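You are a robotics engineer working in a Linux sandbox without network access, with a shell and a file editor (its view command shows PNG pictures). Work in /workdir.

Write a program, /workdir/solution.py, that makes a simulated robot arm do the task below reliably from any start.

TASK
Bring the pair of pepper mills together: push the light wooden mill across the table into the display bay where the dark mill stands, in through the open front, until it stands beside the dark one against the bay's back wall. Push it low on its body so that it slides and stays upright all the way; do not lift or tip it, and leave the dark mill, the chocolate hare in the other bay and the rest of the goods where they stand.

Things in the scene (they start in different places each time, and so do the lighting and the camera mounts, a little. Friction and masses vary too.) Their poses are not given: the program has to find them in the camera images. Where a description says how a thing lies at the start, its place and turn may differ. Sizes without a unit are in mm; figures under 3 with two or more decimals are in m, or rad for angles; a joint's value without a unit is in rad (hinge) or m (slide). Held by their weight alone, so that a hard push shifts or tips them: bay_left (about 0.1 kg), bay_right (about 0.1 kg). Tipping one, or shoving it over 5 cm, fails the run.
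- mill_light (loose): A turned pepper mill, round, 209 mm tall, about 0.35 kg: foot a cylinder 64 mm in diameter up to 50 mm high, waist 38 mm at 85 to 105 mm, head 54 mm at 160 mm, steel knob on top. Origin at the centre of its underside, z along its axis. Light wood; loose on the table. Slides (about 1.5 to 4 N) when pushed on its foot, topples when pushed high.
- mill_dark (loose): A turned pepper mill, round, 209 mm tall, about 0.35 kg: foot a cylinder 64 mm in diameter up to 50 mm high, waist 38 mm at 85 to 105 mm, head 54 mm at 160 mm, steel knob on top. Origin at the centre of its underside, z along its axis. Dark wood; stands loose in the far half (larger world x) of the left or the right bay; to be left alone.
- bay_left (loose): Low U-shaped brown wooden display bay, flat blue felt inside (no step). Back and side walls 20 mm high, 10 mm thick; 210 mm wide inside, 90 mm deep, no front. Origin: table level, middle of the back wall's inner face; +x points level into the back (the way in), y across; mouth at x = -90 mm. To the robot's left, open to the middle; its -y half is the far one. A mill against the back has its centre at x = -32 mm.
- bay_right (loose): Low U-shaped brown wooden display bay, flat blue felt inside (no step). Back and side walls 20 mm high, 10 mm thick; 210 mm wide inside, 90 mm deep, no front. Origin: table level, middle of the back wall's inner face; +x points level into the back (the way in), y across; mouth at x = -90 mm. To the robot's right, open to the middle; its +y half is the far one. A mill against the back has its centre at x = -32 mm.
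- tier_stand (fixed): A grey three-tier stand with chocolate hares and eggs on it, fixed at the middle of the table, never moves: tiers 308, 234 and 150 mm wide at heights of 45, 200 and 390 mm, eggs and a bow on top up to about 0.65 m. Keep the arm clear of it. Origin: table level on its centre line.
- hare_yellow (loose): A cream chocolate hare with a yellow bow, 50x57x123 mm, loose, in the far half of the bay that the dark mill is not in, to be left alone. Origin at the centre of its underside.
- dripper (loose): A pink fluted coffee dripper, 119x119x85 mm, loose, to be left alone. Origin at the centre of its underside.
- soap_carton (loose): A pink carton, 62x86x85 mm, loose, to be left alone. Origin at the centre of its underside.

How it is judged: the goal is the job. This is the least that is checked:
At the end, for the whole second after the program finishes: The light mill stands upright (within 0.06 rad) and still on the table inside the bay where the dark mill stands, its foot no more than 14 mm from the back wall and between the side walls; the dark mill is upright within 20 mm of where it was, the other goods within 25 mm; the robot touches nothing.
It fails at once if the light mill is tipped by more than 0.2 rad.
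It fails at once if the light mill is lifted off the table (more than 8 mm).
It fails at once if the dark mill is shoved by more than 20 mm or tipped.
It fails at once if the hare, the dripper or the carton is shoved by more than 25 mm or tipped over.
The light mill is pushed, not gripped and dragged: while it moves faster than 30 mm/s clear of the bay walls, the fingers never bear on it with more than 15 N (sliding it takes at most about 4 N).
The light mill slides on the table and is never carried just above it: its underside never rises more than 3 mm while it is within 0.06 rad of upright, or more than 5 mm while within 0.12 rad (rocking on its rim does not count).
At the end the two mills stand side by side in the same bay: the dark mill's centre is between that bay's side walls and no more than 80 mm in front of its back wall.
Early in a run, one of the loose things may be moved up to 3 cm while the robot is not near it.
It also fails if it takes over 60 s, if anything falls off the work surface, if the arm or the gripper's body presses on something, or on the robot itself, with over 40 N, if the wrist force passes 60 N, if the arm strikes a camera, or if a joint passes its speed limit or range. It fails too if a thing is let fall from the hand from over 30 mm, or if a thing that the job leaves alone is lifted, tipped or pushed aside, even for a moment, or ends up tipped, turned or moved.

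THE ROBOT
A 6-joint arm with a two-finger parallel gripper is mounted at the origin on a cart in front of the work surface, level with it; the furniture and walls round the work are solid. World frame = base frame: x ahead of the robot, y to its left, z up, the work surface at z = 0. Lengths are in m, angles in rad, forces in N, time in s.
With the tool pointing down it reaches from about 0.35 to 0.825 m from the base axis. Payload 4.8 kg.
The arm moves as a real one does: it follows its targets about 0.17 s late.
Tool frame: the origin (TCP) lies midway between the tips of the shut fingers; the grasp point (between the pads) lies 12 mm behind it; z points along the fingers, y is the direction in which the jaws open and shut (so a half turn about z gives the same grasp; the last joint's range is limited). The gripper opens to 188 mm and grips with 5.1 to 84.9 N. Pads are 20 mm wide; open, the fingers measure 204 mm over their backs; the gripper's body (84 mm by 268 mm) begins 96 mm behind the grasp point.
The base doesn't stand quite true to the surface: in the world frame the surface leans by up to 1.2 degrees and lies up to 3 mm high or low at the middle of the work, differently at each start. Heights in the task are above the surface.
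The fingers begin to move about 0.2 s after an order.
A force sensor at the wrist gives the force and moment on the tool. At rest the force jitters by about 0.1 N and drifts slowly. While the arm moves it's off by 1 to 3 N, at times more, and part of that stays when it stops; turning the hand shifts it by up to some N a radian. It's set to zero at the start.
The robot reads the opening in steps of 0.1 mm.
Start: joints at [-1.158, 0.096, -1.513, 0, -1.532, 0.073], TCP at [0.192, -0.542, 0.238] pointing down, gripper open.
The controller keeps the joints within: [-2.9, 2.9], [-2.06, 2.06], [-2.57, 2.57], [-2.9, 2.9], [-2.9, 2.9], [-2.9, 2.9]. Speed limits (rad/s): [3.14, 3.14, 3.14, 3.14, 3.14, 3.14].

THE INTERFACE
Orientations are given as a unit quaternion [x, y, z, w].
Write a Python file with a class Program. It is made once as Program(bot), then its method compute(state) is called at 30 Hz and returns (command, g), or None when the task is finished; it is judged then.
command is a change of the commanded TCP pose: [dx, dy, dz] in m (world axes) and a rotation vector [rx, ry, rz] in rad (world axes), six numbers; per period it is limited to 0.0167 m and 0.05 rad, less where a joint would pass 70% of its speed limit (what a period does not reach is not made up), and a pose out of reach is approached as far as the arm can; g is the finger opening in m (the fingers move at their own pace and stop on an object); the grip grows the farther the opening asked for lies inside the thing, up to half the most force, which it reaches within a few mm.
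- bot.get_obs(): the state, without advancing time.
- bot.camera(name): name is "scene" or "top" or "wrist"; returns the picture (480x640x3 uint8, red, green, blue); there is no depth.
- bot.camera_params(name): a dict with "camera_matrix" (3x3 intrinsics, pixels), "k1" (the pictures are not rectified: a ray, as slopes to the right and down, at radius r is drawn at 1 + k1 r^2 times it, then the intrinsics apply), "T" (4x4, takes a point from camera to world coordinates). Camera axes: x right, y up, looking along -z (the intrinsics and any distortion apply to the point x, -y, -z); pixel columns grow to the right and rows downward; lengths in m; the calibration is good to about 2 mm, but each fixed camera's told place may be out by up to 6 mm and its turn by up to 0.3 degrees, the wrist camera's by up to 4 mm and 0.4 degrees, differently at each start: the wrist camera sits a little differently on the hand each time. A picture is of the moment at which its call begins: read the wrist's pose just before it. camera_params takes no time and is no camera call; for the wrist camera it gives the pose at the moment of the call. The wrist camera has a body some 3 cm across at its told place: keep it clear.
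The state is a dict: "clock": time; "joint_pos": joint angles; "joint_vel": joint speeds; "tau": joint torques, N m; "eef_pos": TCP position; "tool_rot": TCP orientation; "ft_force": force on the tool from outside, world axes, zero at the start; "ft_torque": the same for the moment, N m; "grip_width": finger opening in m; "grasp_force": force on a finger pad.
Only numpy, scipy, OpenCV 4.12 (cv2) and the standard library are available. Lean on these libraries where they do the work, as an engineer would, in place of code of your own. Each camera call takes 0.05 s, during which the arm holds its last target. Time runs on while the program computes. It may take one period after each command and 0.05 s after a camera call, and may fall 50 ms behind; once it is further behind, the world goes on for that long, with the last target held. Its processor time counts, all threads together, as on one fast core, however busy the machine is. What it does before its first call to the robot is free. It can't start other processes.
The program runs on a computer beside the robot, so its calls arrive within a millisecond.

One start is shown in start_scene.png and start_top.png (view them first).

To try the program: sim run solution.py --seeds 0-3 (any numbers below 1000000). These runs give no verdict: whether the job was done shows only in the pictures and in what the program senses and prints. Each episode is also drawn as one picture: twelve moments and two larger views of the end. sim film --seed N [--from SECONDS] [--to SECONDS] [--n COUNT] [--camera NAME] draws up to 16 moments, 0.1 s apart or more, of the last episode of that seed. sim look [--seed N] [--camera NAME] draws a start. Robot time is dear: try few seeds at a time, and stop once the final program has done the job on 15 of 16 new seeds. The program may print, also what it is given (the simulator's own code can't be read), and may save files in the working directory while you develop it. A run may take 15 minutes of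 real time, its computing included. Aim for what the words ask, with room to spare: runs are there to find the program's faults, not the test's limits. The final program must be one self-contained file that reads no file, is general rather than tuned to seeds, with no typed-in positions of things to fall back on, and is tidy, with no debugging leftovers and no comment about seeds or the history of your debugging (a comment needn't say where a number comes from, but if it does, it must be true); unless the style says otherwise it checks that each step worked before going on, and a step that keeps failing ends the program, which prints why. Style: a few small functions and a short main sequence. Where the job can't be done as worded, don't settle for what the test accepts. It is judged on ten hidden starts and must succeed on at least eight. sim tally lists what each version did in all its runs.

View /workdir/start_scene.png

View /workdir/start_top.png

```bash
cd /workdir; ls -la; sim --help; sim run --help; sim look --help; sim film --help; nproc; python3 -c "import cv2,scipy,matplotlib"
```

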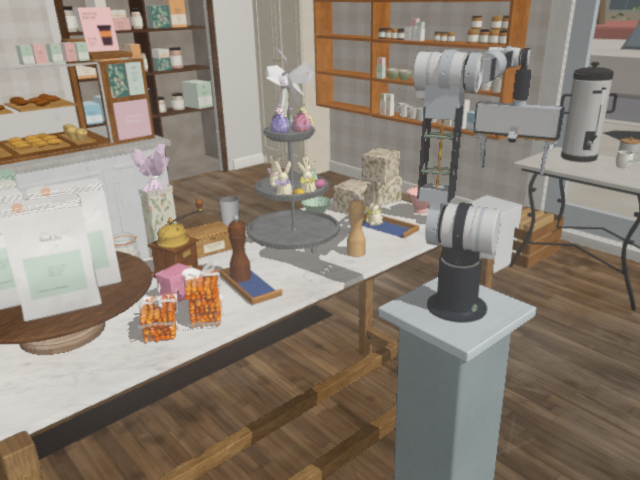

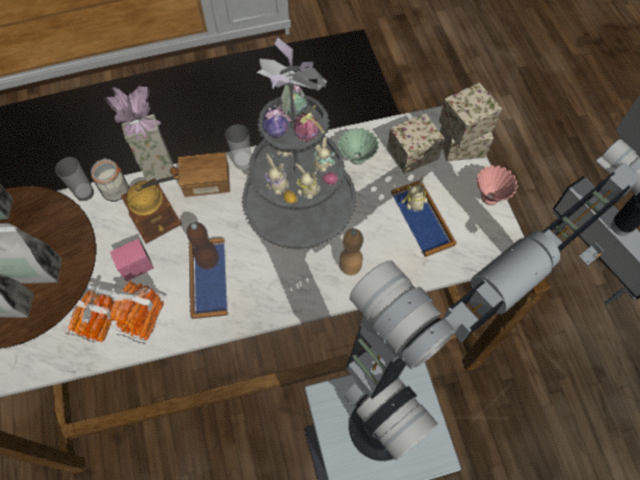

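```text
total 936
drwxr-xr-x  3 agent agent   4096 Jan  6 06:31 .
drwxr-xr-x 23 root  root    4096 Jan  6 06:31 ..
drwxr-xr-x  2 agent agent   4096 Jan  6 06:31 pics
-rw-r--r--  1 agent agent 423260 Jan  1  1970 start_scene.png
-rw-r--r--  1 agent agent 519384 Jan  1  1970 start_top.png
usage: sim [-h] {run,look,film,tally} ...

positional arguments:
  {run,look,film,tally}

options:
  -h, --help            show this help message and exit
usage: sim run [-h] [--seeds SEEDS] [--film] program

positional arguments:
  program

options:
  -h, --help     show this help message and exit
  --seeds SEEDS
  --film
usage: sim look [-h] [--seed SEED] [--camera CAMERA]

options:
  -h, --help       show this help message and exit
  --seed SEED
  --camera CAMERA
usage: sim film [-h] [--seed SEED] [--from START] [--to STOP] [--n N]
                [--camera CAMERA]

options:
  -h, --help       show this help message and exit
  --seed SEED
  --from START
  --to STOP
  --n N
  --camera CAMERA
4
Traceback (most recent call last):
  File "<string>", line 1, in <module>
    import cv2,scipy,matplotlib
ModuleNotFoundError: No module named 'matplotlib'
```

```bash
cd /workdir; mkdir -p data; cat > cap.py <<'E'
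import numpy as np, cv2, pickle, os, glob
class Program:
    def __init__(s, bot):
        s.bot=bot
    def compute(s, st):
        d={'st':st}
        for c in ('scene','top','wrist'):
            d[c+'_p']=s.bot.camera_params(c); d[c]=s.bot.camera(c)
        n=len(glob.glob('/workdir/data/c*.pkl'))
        pickle.dump(d,open('/workdir/data/c%02d.pkl'%n,'wb'))
        np.set_printoptions(precision=4,suppress=True)
        print(n)
        if n==0:
            print(st)
            for c in ('scene','top','wrist'): print(d[c+'_p'])
        return None
E
time sim run cap.py --seeds 0-0; ls data pics; time sim look --seed 1 --camera top
```

```text
seed 0: ran (1.45 s)
  peaks (forces smoothed over 0.04 s; joint_speed as a share of its limit): {'wrist_N': 0.06, 'joint_speed': 0.0}
  printed:
    0
    {'clock': 0.0, 'joint_pos': array([-1.1575,  0.0965, -1.5198,  0.0046, -1.5282,  0.0733]), 'joint_vel': array([ 0.0007, -0.0014, -0.0021, -0.0017, -0.0021, -0.    ]), 'tau': array([ -0.1043, -34.3023,  19.5191,  -1.2207,  -0.0152,   0.0072]), 'eef_pos': array([ 0.193 , -0.5402,  0.2346]), 'tool_rot': array([ 0.8165, -0.5774, -0.0001, -0.0027]), 'ft_force': array([0., 0., 0.]), 'ft_torque': array([-0.0001, -0.0008,  0.0005]), 'grasp_force': 0.0, 'grip_width': 0.188136}
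    {'camera_matrix': array([[567.6256,   0.    , 326.2415],
           [  0.    , 567.6256, 236.9248],
           [  0.    ,   0.    ,   1.    ]]), 'k1': 0.05793078956488798, 'T': array([[-0.6741,  0.2808, -0.6832, -0.7915],
           [-0.7379, -0.2975,  0.6058,  1.1653],
           [-0.0331,  0.9125,  0.4078,  0.8091],
           [ 0.    ,  0.    ,  0.    ,  1.    ]])}
    {'camera_matrix': array([[588.2324,   0.    , 319.8165],
           [  0.    , 588.2324, 238.9155],
           [  0.    ,   0.    ,   1.    ]]), 'k1': -0.10393311815706978, 'T': array([[-0.2305,  0.8705, -0.4348, -0.1569],
           [-0.973 , -0.2098,  0.0959,  0.1939],
           [-0.0078,  0.4451,  0.8954,  1.4952],
           [ 0.    ,  0.    ,  0.    ,  1.    ]])}
    {'camera_matrix': array([[512.8057,   0.    , 325.0863],
           [  0.    , 512.8057, 240.2103],
           [  0.    ,   0.    ,   1.    ]]), 'k1': -0.10611203131159751, 'T': array([[-0.943 ,  0.3255,  0.0689,  0.2289],
           [-0.3327, -0.9193, -0.2101, -0.6025],
           [-0.0051, -0.2211,  0.9752,  0.4365],
           [ 0.    ,  0.    ,  0.    ,  1.    ]])}
1 run
data:
c00.pkl

pics:
picture: /workdir/pics/look_1.png

real	0m10.829s
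user	0m0.045s
sys	0m0.000s

real	0m5.345s
user	0m0.048s
sys	0m0.000s
```

```bash
cd /workdir; sim run cap.py --seeds 1-11 | grep -c ran; cat > mont.py <<'E'
import pickle,glob,cv2,numpy as np
D=[pickle.load(open(f,'rb')) for f in sorted(glob.glob('data/c*.pkl'))]
for c in ('top','scene','wrist'):
    im=[d[c][:,:,::-1] for d in D]
    cv2.imwrite('pics/m_%s.png'%c,np.vstack([np.hstack(im[i:i+3]) for i in range(0,12,3)]))
for d in D: print(d['top_p']['T'][:3,3].round(3),d['scene_p']['T'][:3,3].round(3),d['st']['eef_pos'].round(3),d['st']['joint_pos'].round(2))
E
python3 mont.py
```

View /workdir/pics/m_top.png

View /workdir/pics/m_scene.png

View /workdir/pics/m_wrist.png

```text
11
[-0.157  0.194  1.495] [-0.792  1.165  0.809] [ 0.193 -0.54   0.235] [-1.16  0.1  -1.52  0.   -1.53  0.07]
[-0.133  0.201  1.497] [-0.762  1.193  0.816] [ 0.191 -0.541  0.232] [-1.16  0.1  -1.52  0.   -1.53  0.07]
[-0.177  0.171  1.514] [-0.799  1.163  0.812] [ 0.195 -0.54   0.232] [-1.15  0.1  -1.52  0.   -1.53  0.07]
[-0.186  0.183  1.494] [-0.803  1.181  0.784] [ 0.195 -0.54   0.232] [-1.15  0.1  -1.52  0.   -1.53  0.07]
[-0.138  0.203  1.493] [-0.771  1.199  0.832] [ 0.191 -0.541  0.232] [-1.16  0.1  -1.52  0.   -1.53  0.07]
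[-0.181  0.172  1.515] [-0.785  1.188  0.814] [ 0.193 -0.538  0.235] [-1.16  0.1  -1.52  0.   -1.53  0.07]
[-0.152  0.174  1.526] [-0.762  1.199  0.844] [ 0.191 -0.541  0.232] [-1.16  0.1  -1.52  0.   -1.53  0.07]
[-0.17   0.185  1.48 ] [-0.813  1.168  0.798] [ 0.195 -0.54   0.232] [-1.15  0.1  -1.52  0.   -1.53  0.07]
[-0.172  0.207  1.509] [-0.801  1.195  0.82 ] [ 0.191 -0.541  0.235] [-1.16  0.1  -1.52  0.   -1.53  0.07]
[-0.163  0.204  1.517] [-0.785  1.212  0.802] [ 0.192 -0.543  0.235] [-1.16  0.1  -1.51  0.   -1.53  0.07]
[-0.148  0.183  1.528] [-0.794  1.189  0.821] [ 0.192 -0.543  0.235] [-1.16  0.1  -1.51  0.   -1.53  0.07]
[-0.192  0.206  1.474] [-0.811  1.203  0.793] [ 0.193 -0.54   0.232] [-1.16  0.1  -1.52  0.   -1.53  0.07]
```

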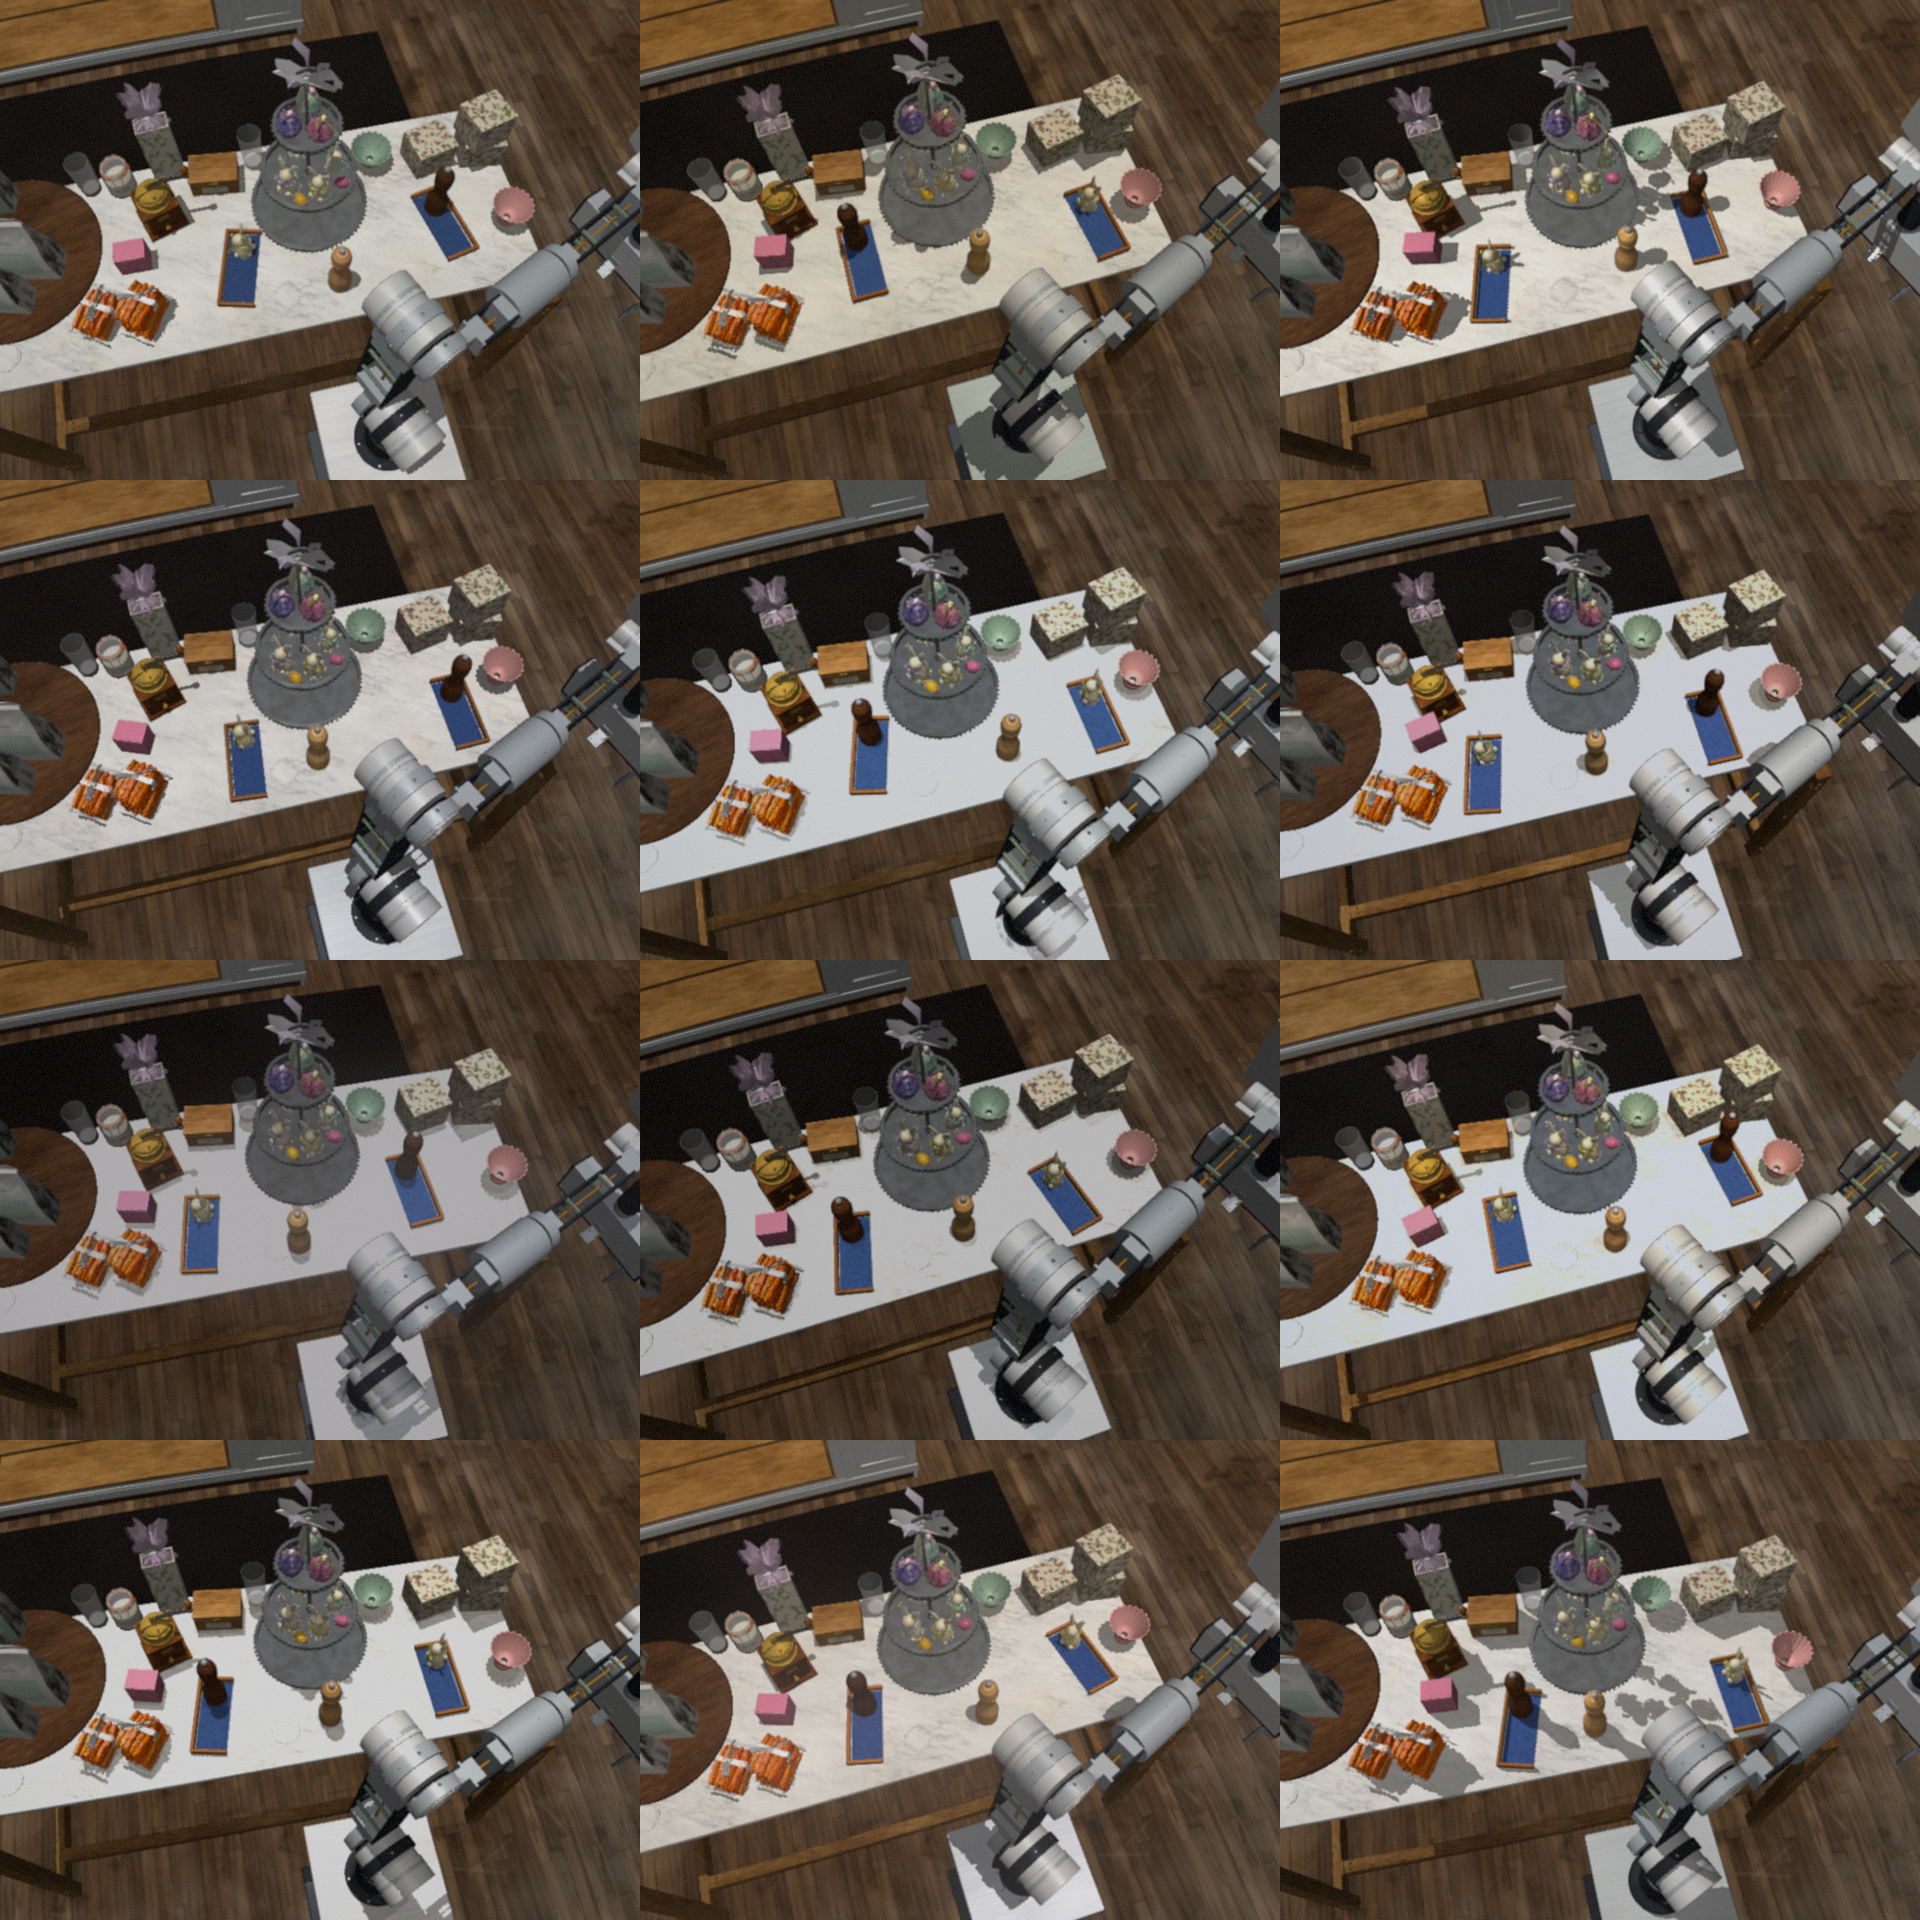

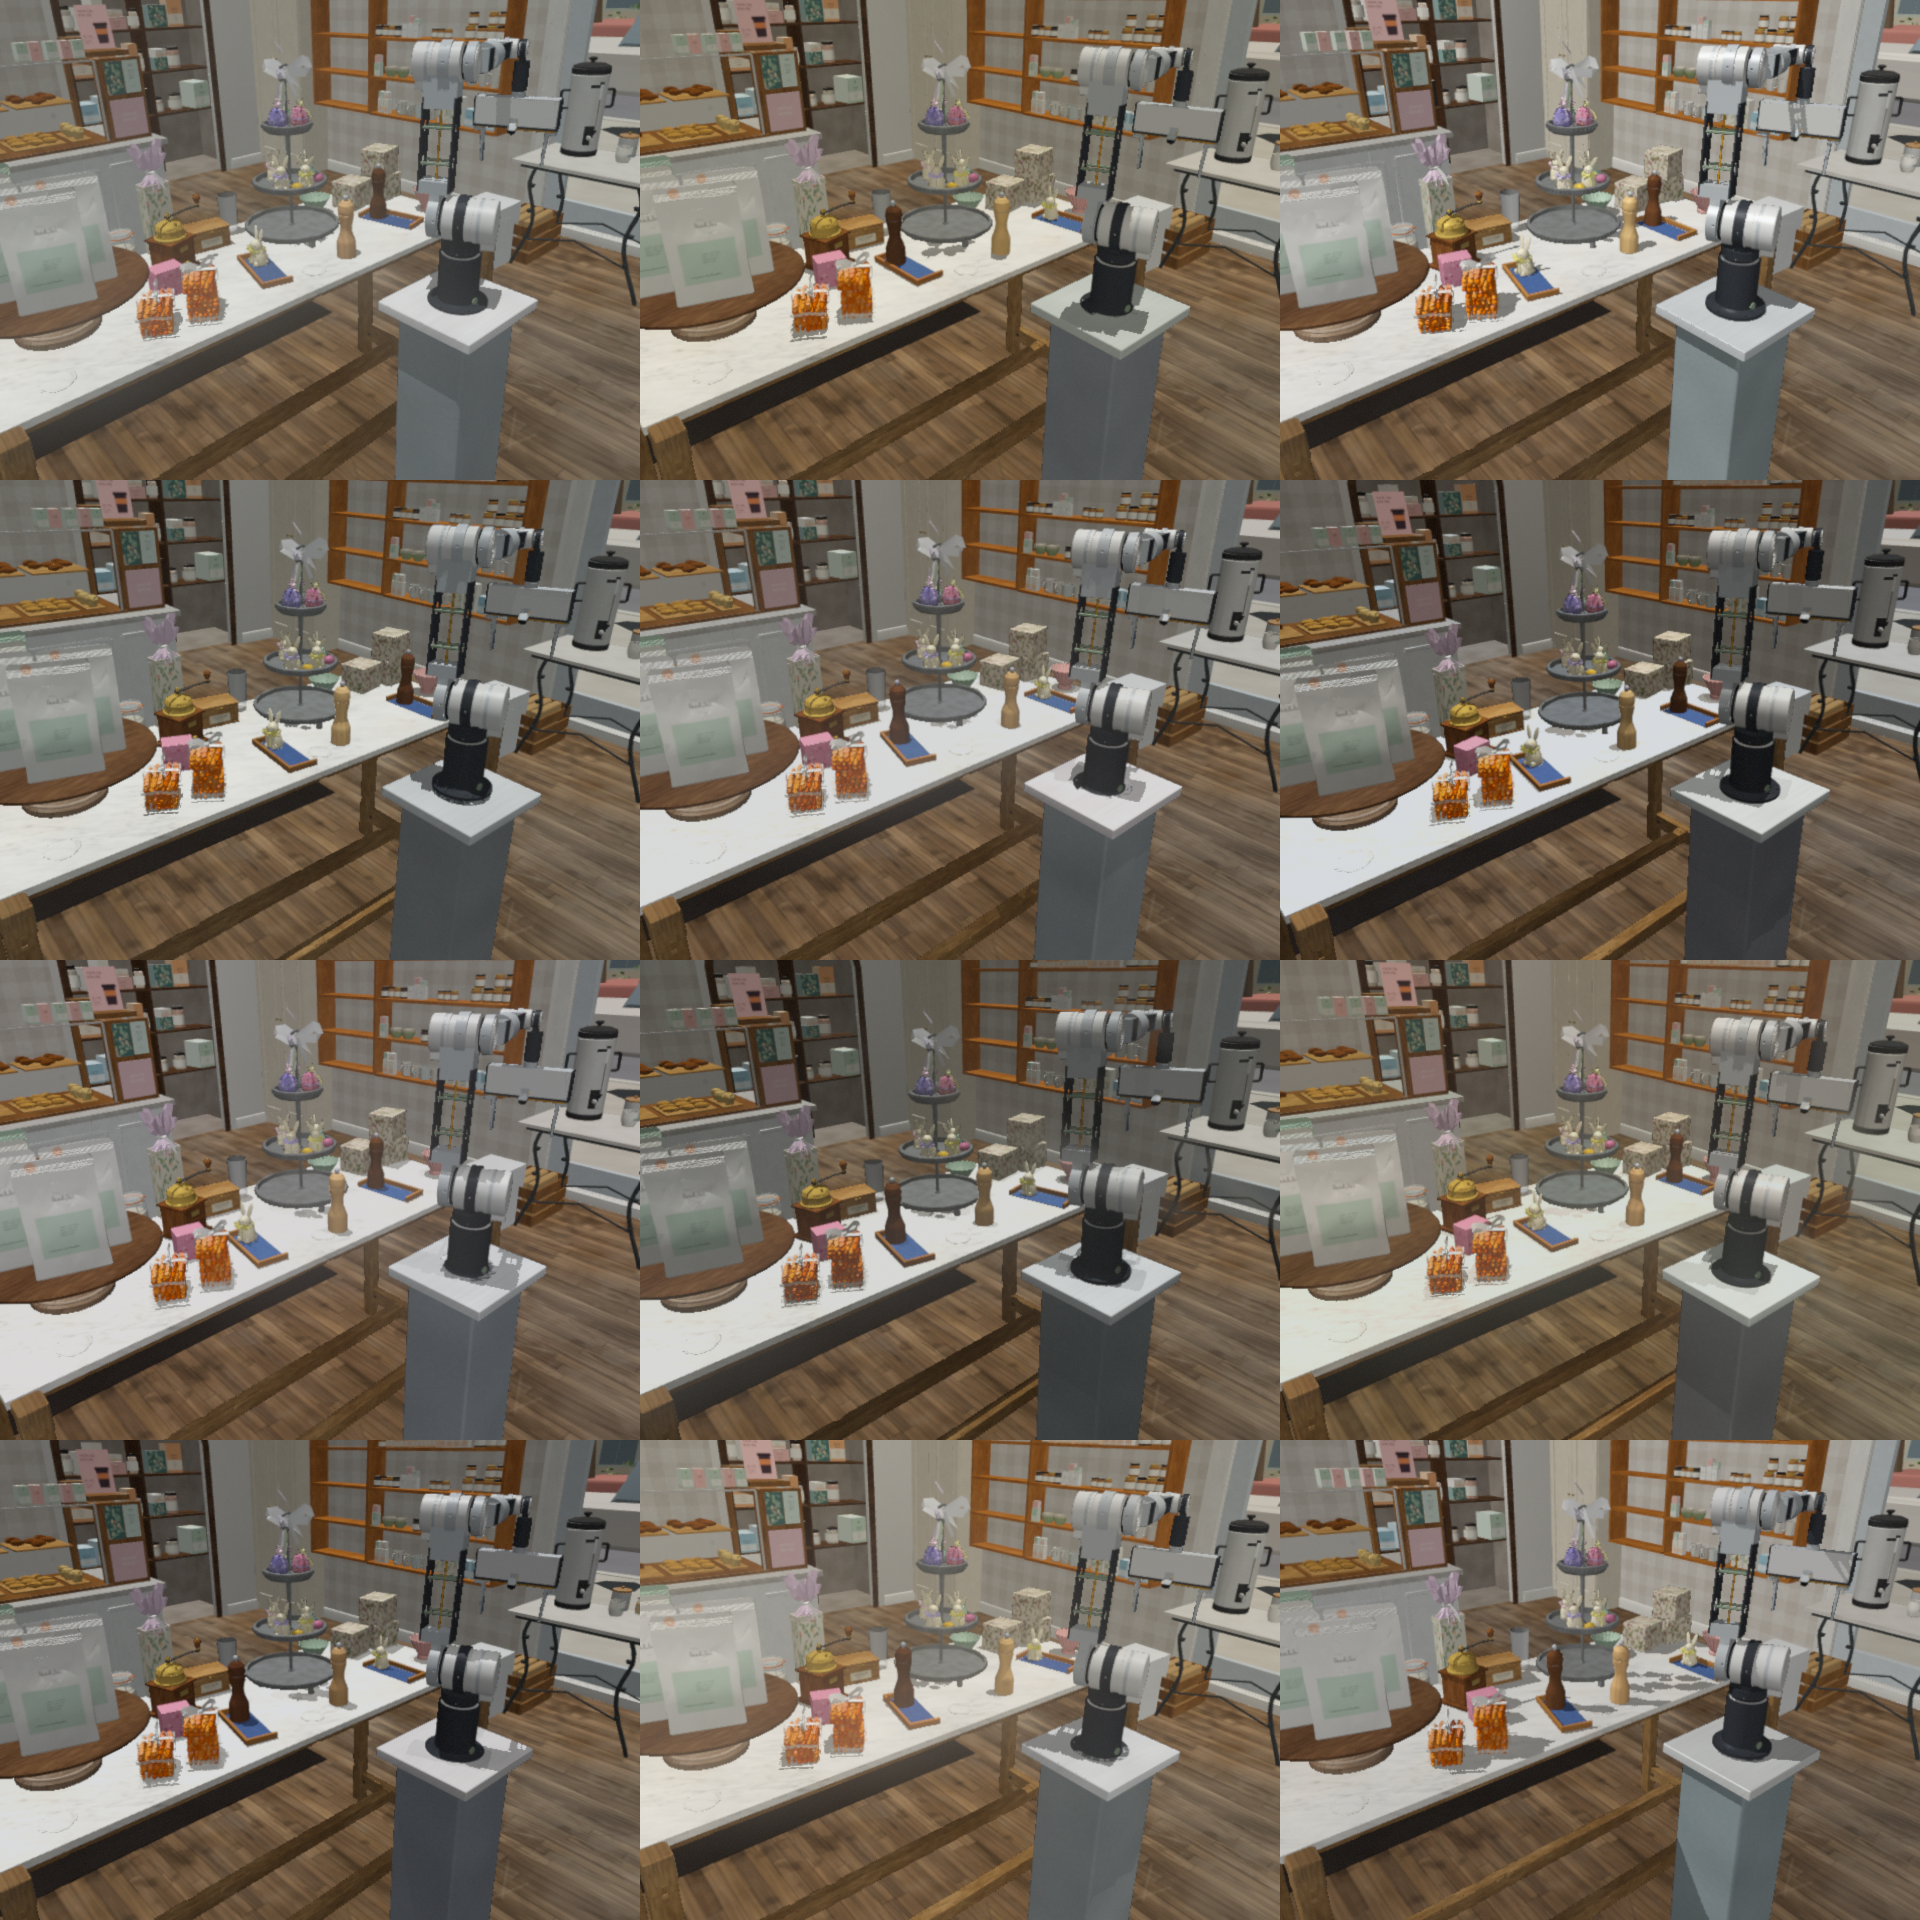

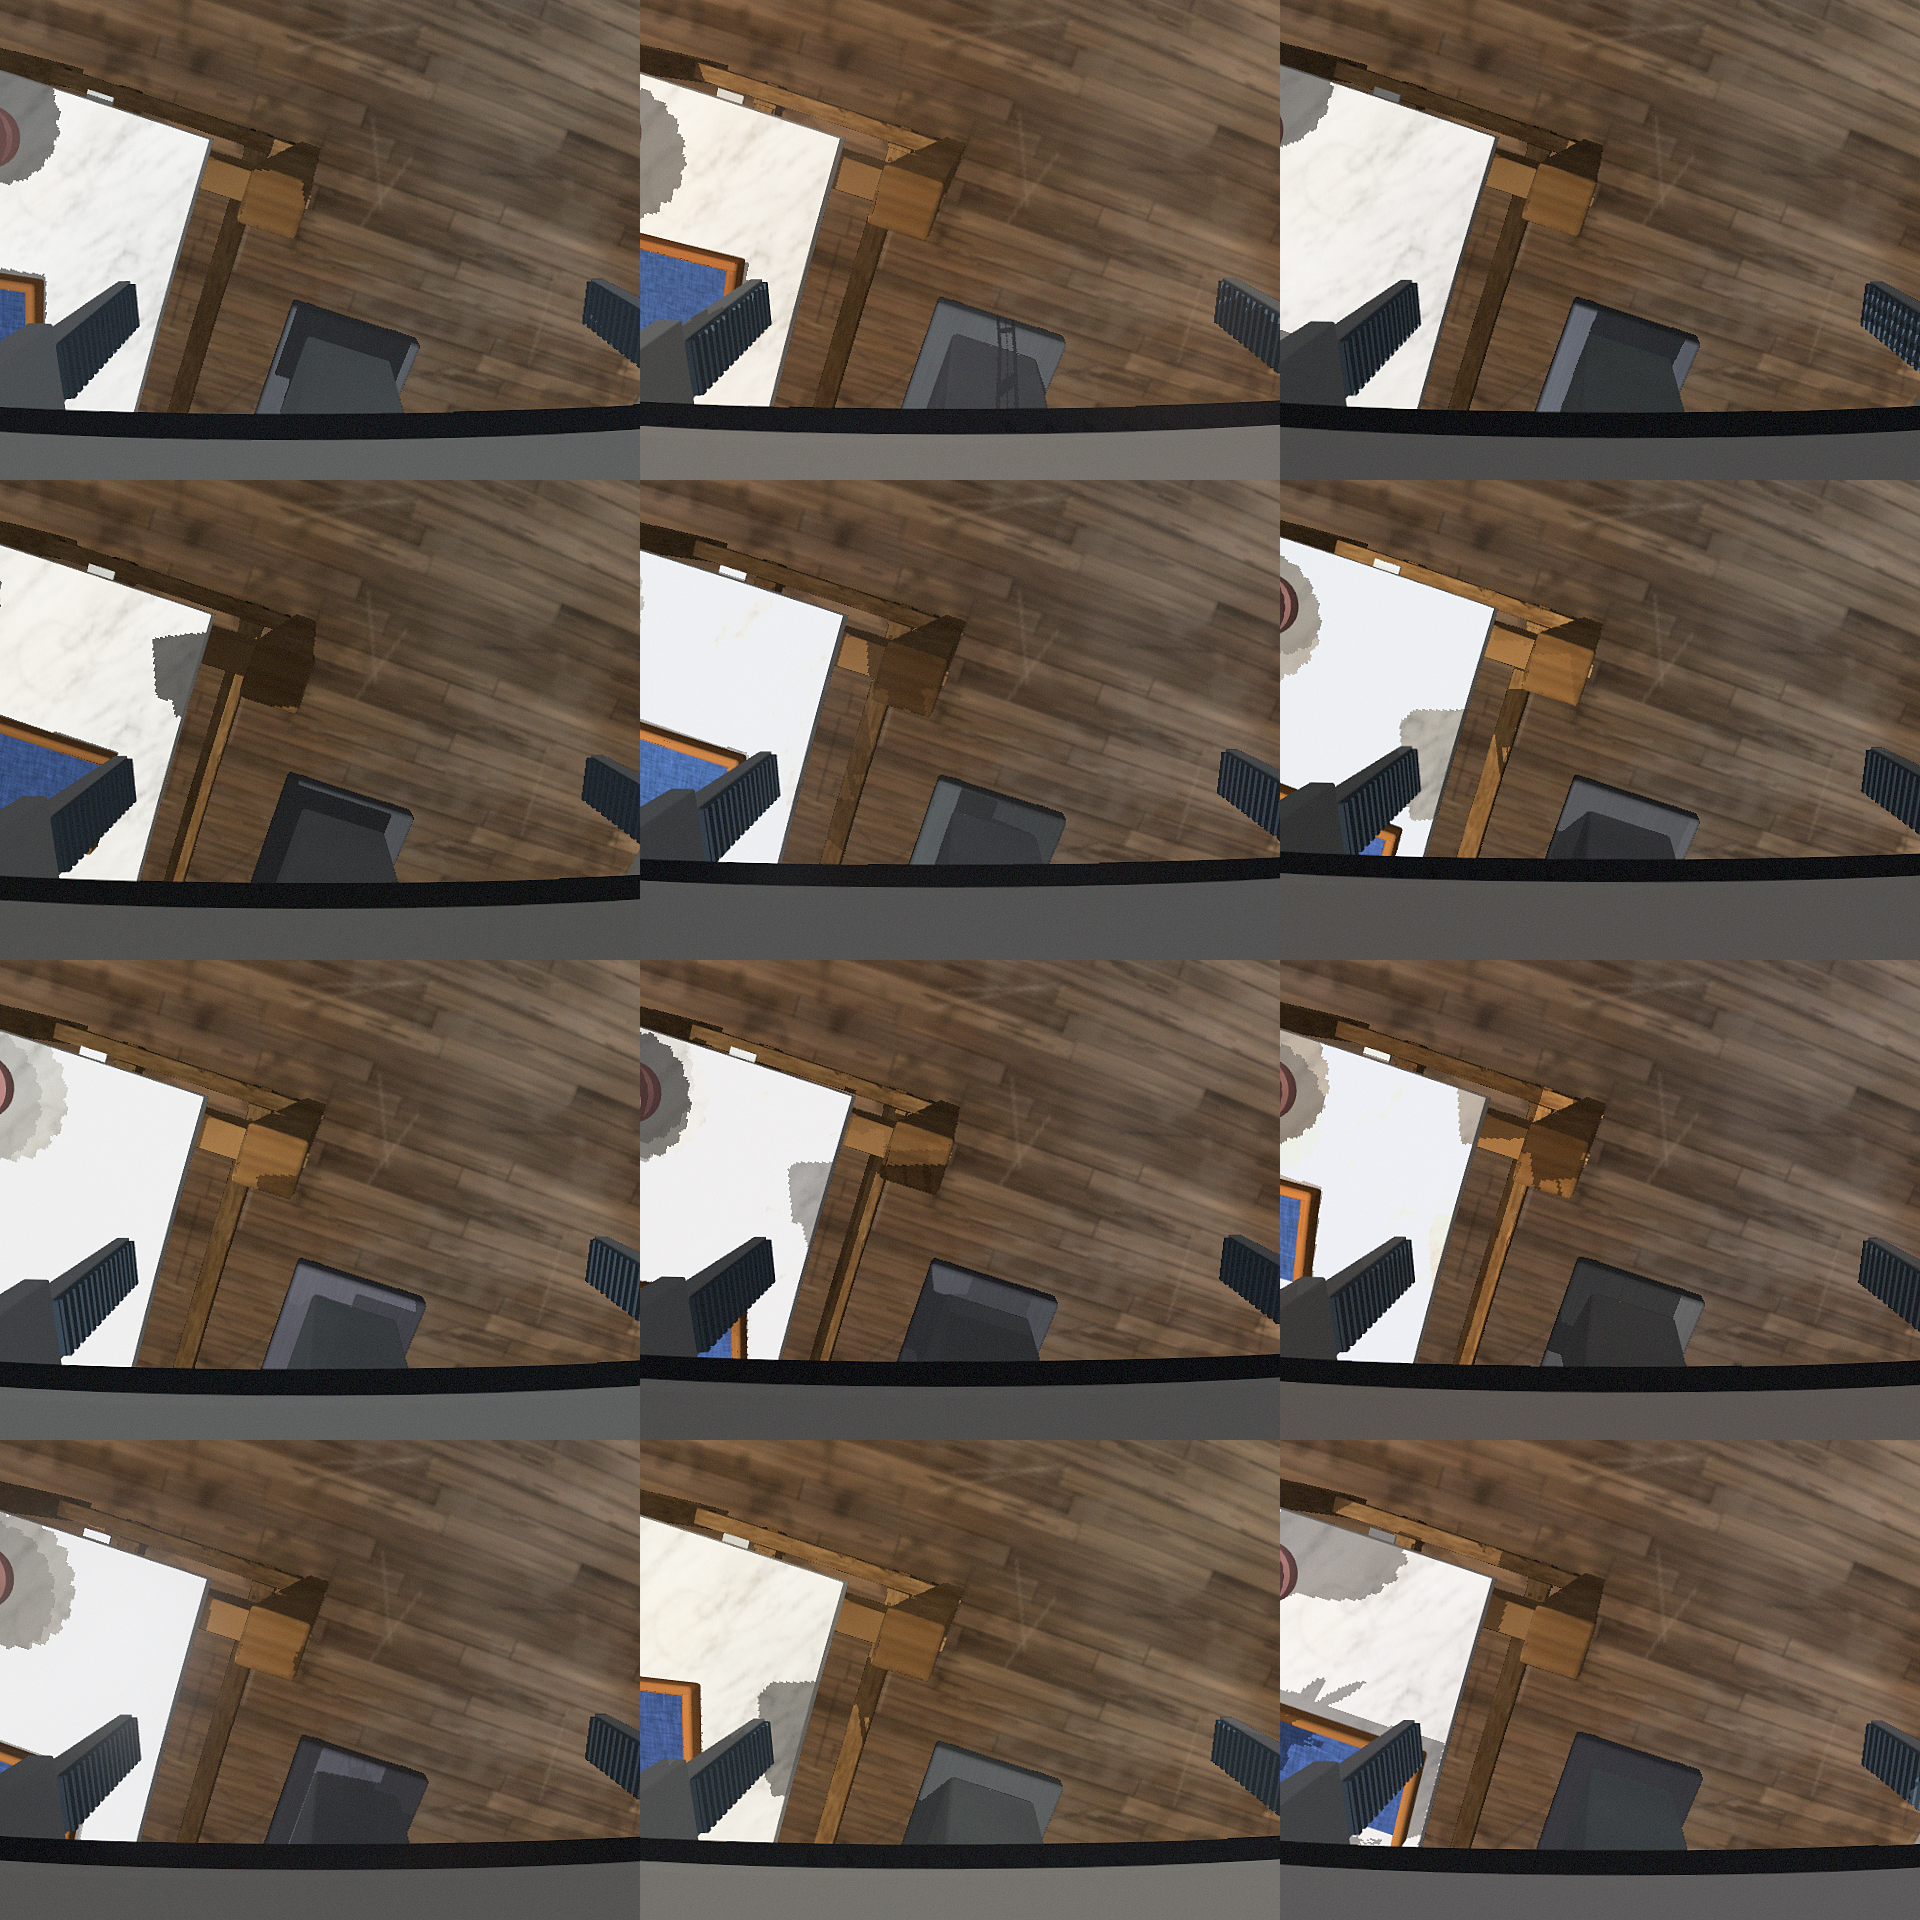

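```bash
cd /workdir; cat > geo.py <<'E'
import pickle,glob,cv2,numpy as np
np.set_printoptions(precision=4,suppress=True,linewidth=150)
def load(): return [pickle.load(open(f,'rb')) for f in sorted(glob.glob('data/c*.pkl'))]
def proj(p,X):
    T=p['T'];c=(X-T[:3,3])@T[:3,:3];u=np.stack([c[...,0],-c[...,1]],-1)/-c[...,2:]
    u=u*(1+p['k1']*(u**2).sum(-1,keepdims=True));K=p['camera_matrix']
    return u*K[0,0]+K[:2,2]
def ortho(im,p,z=0,res=.00125,x=(.9,.25),y=(.6,-.6)):
    xs=np.arange(x[0],x[1],-res);ys=np.arange(y[0],y[1],-res)
    X=np.stack(np.broadcast_arrays(xs[:,None],ys[None],z),-1)
    u=proj(p,X).astype(np.float32)
    o=cv2.remap(im,u,None,cv2.INTER_CUBIC)[:,:,::-1].copy()
    for a in np.arange(-1,1,.1):
        r=int((x[0]-a)/res);c=int((y[0]-a)/res)
        cv2.line(o,(0,r),(2000,r),(0,200,0),1);cv2.line(o,(c,0),(c,2000),(0,200,0),1)
        cv2.putText(o,'%.1f'%a,(0,r),0,.4,(0,0,255));cv2.putText(o,'%.1f'%a,(c,12),0,.4,(0,0,255))
    return o
E
python3 -c "
from geo import *
D=load()
im=[ortho(d['top'],d['top_p']) for d in D]
cv2.imwrite('pics/o.png',np.vstack([np.hstack([im[a],im[b]]) for a,b in ((0,2),(3,7),(9,11))]))
from scipy.spatial.transform import Rotation as R
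for d in D[:4]:
  s=d['st'];r=R.from_quat(s['tool_rot']).as_matrix();T=d['wrist_p']['T']
  print(r.T@(T[:3,3]-s['eef_pos']));print(r.T@T[:3,:3])
print(r)
d=D[0]
cv2.imwrite('pics/z.png',np.hstack([cv2.resize(d['scene'][20:200,400:600,::-1],None,fx=5,fy=5,interpolation=cv2.INTER_CUBIC),cv2.resize(d['scene'][130:310,220:440,::-1],None,fx=5,fy=5,interpolation=cv2.INTER_CUBIC)]))
"
```

View /workdir/pics/o.png

View /workdir/pics/z.png

```text
[ 0.07   -0.0139 -0.2021]
[[-0.0006  0.976   0.2179]
 [ 1.      0.0004  0.0008]
 [ 0.0007  0.2179 -0.976 ]]
[ 0.0699 -0.0139 -0.2015]
[[-0.0006  0.9758  0.2188]
 [ 1.      0.0004  0.0009]
 [ 0.0008  0.2188 -0.9758]]
[ 0.07   -0.0139 -0.2015]
[[-0.0006  0.9758  0.2187]
 [ 1.      0.0004  0.0009]
 [ 0.0008  0.2187 -0.9758]]
[ 0.0699 -0.0139 -0.2015]
[[-0.0006  0.9758  0.2188]
 [ 1.      0.0004  0.0009]
 [ 0.0008  0.2188 -0.9758]]
[[ 0.336  -0.9419  0.001 ]
 [-0.9418 -0.336   0.0085]
 [-0.0076 -0.0038 -1.    ]]
```

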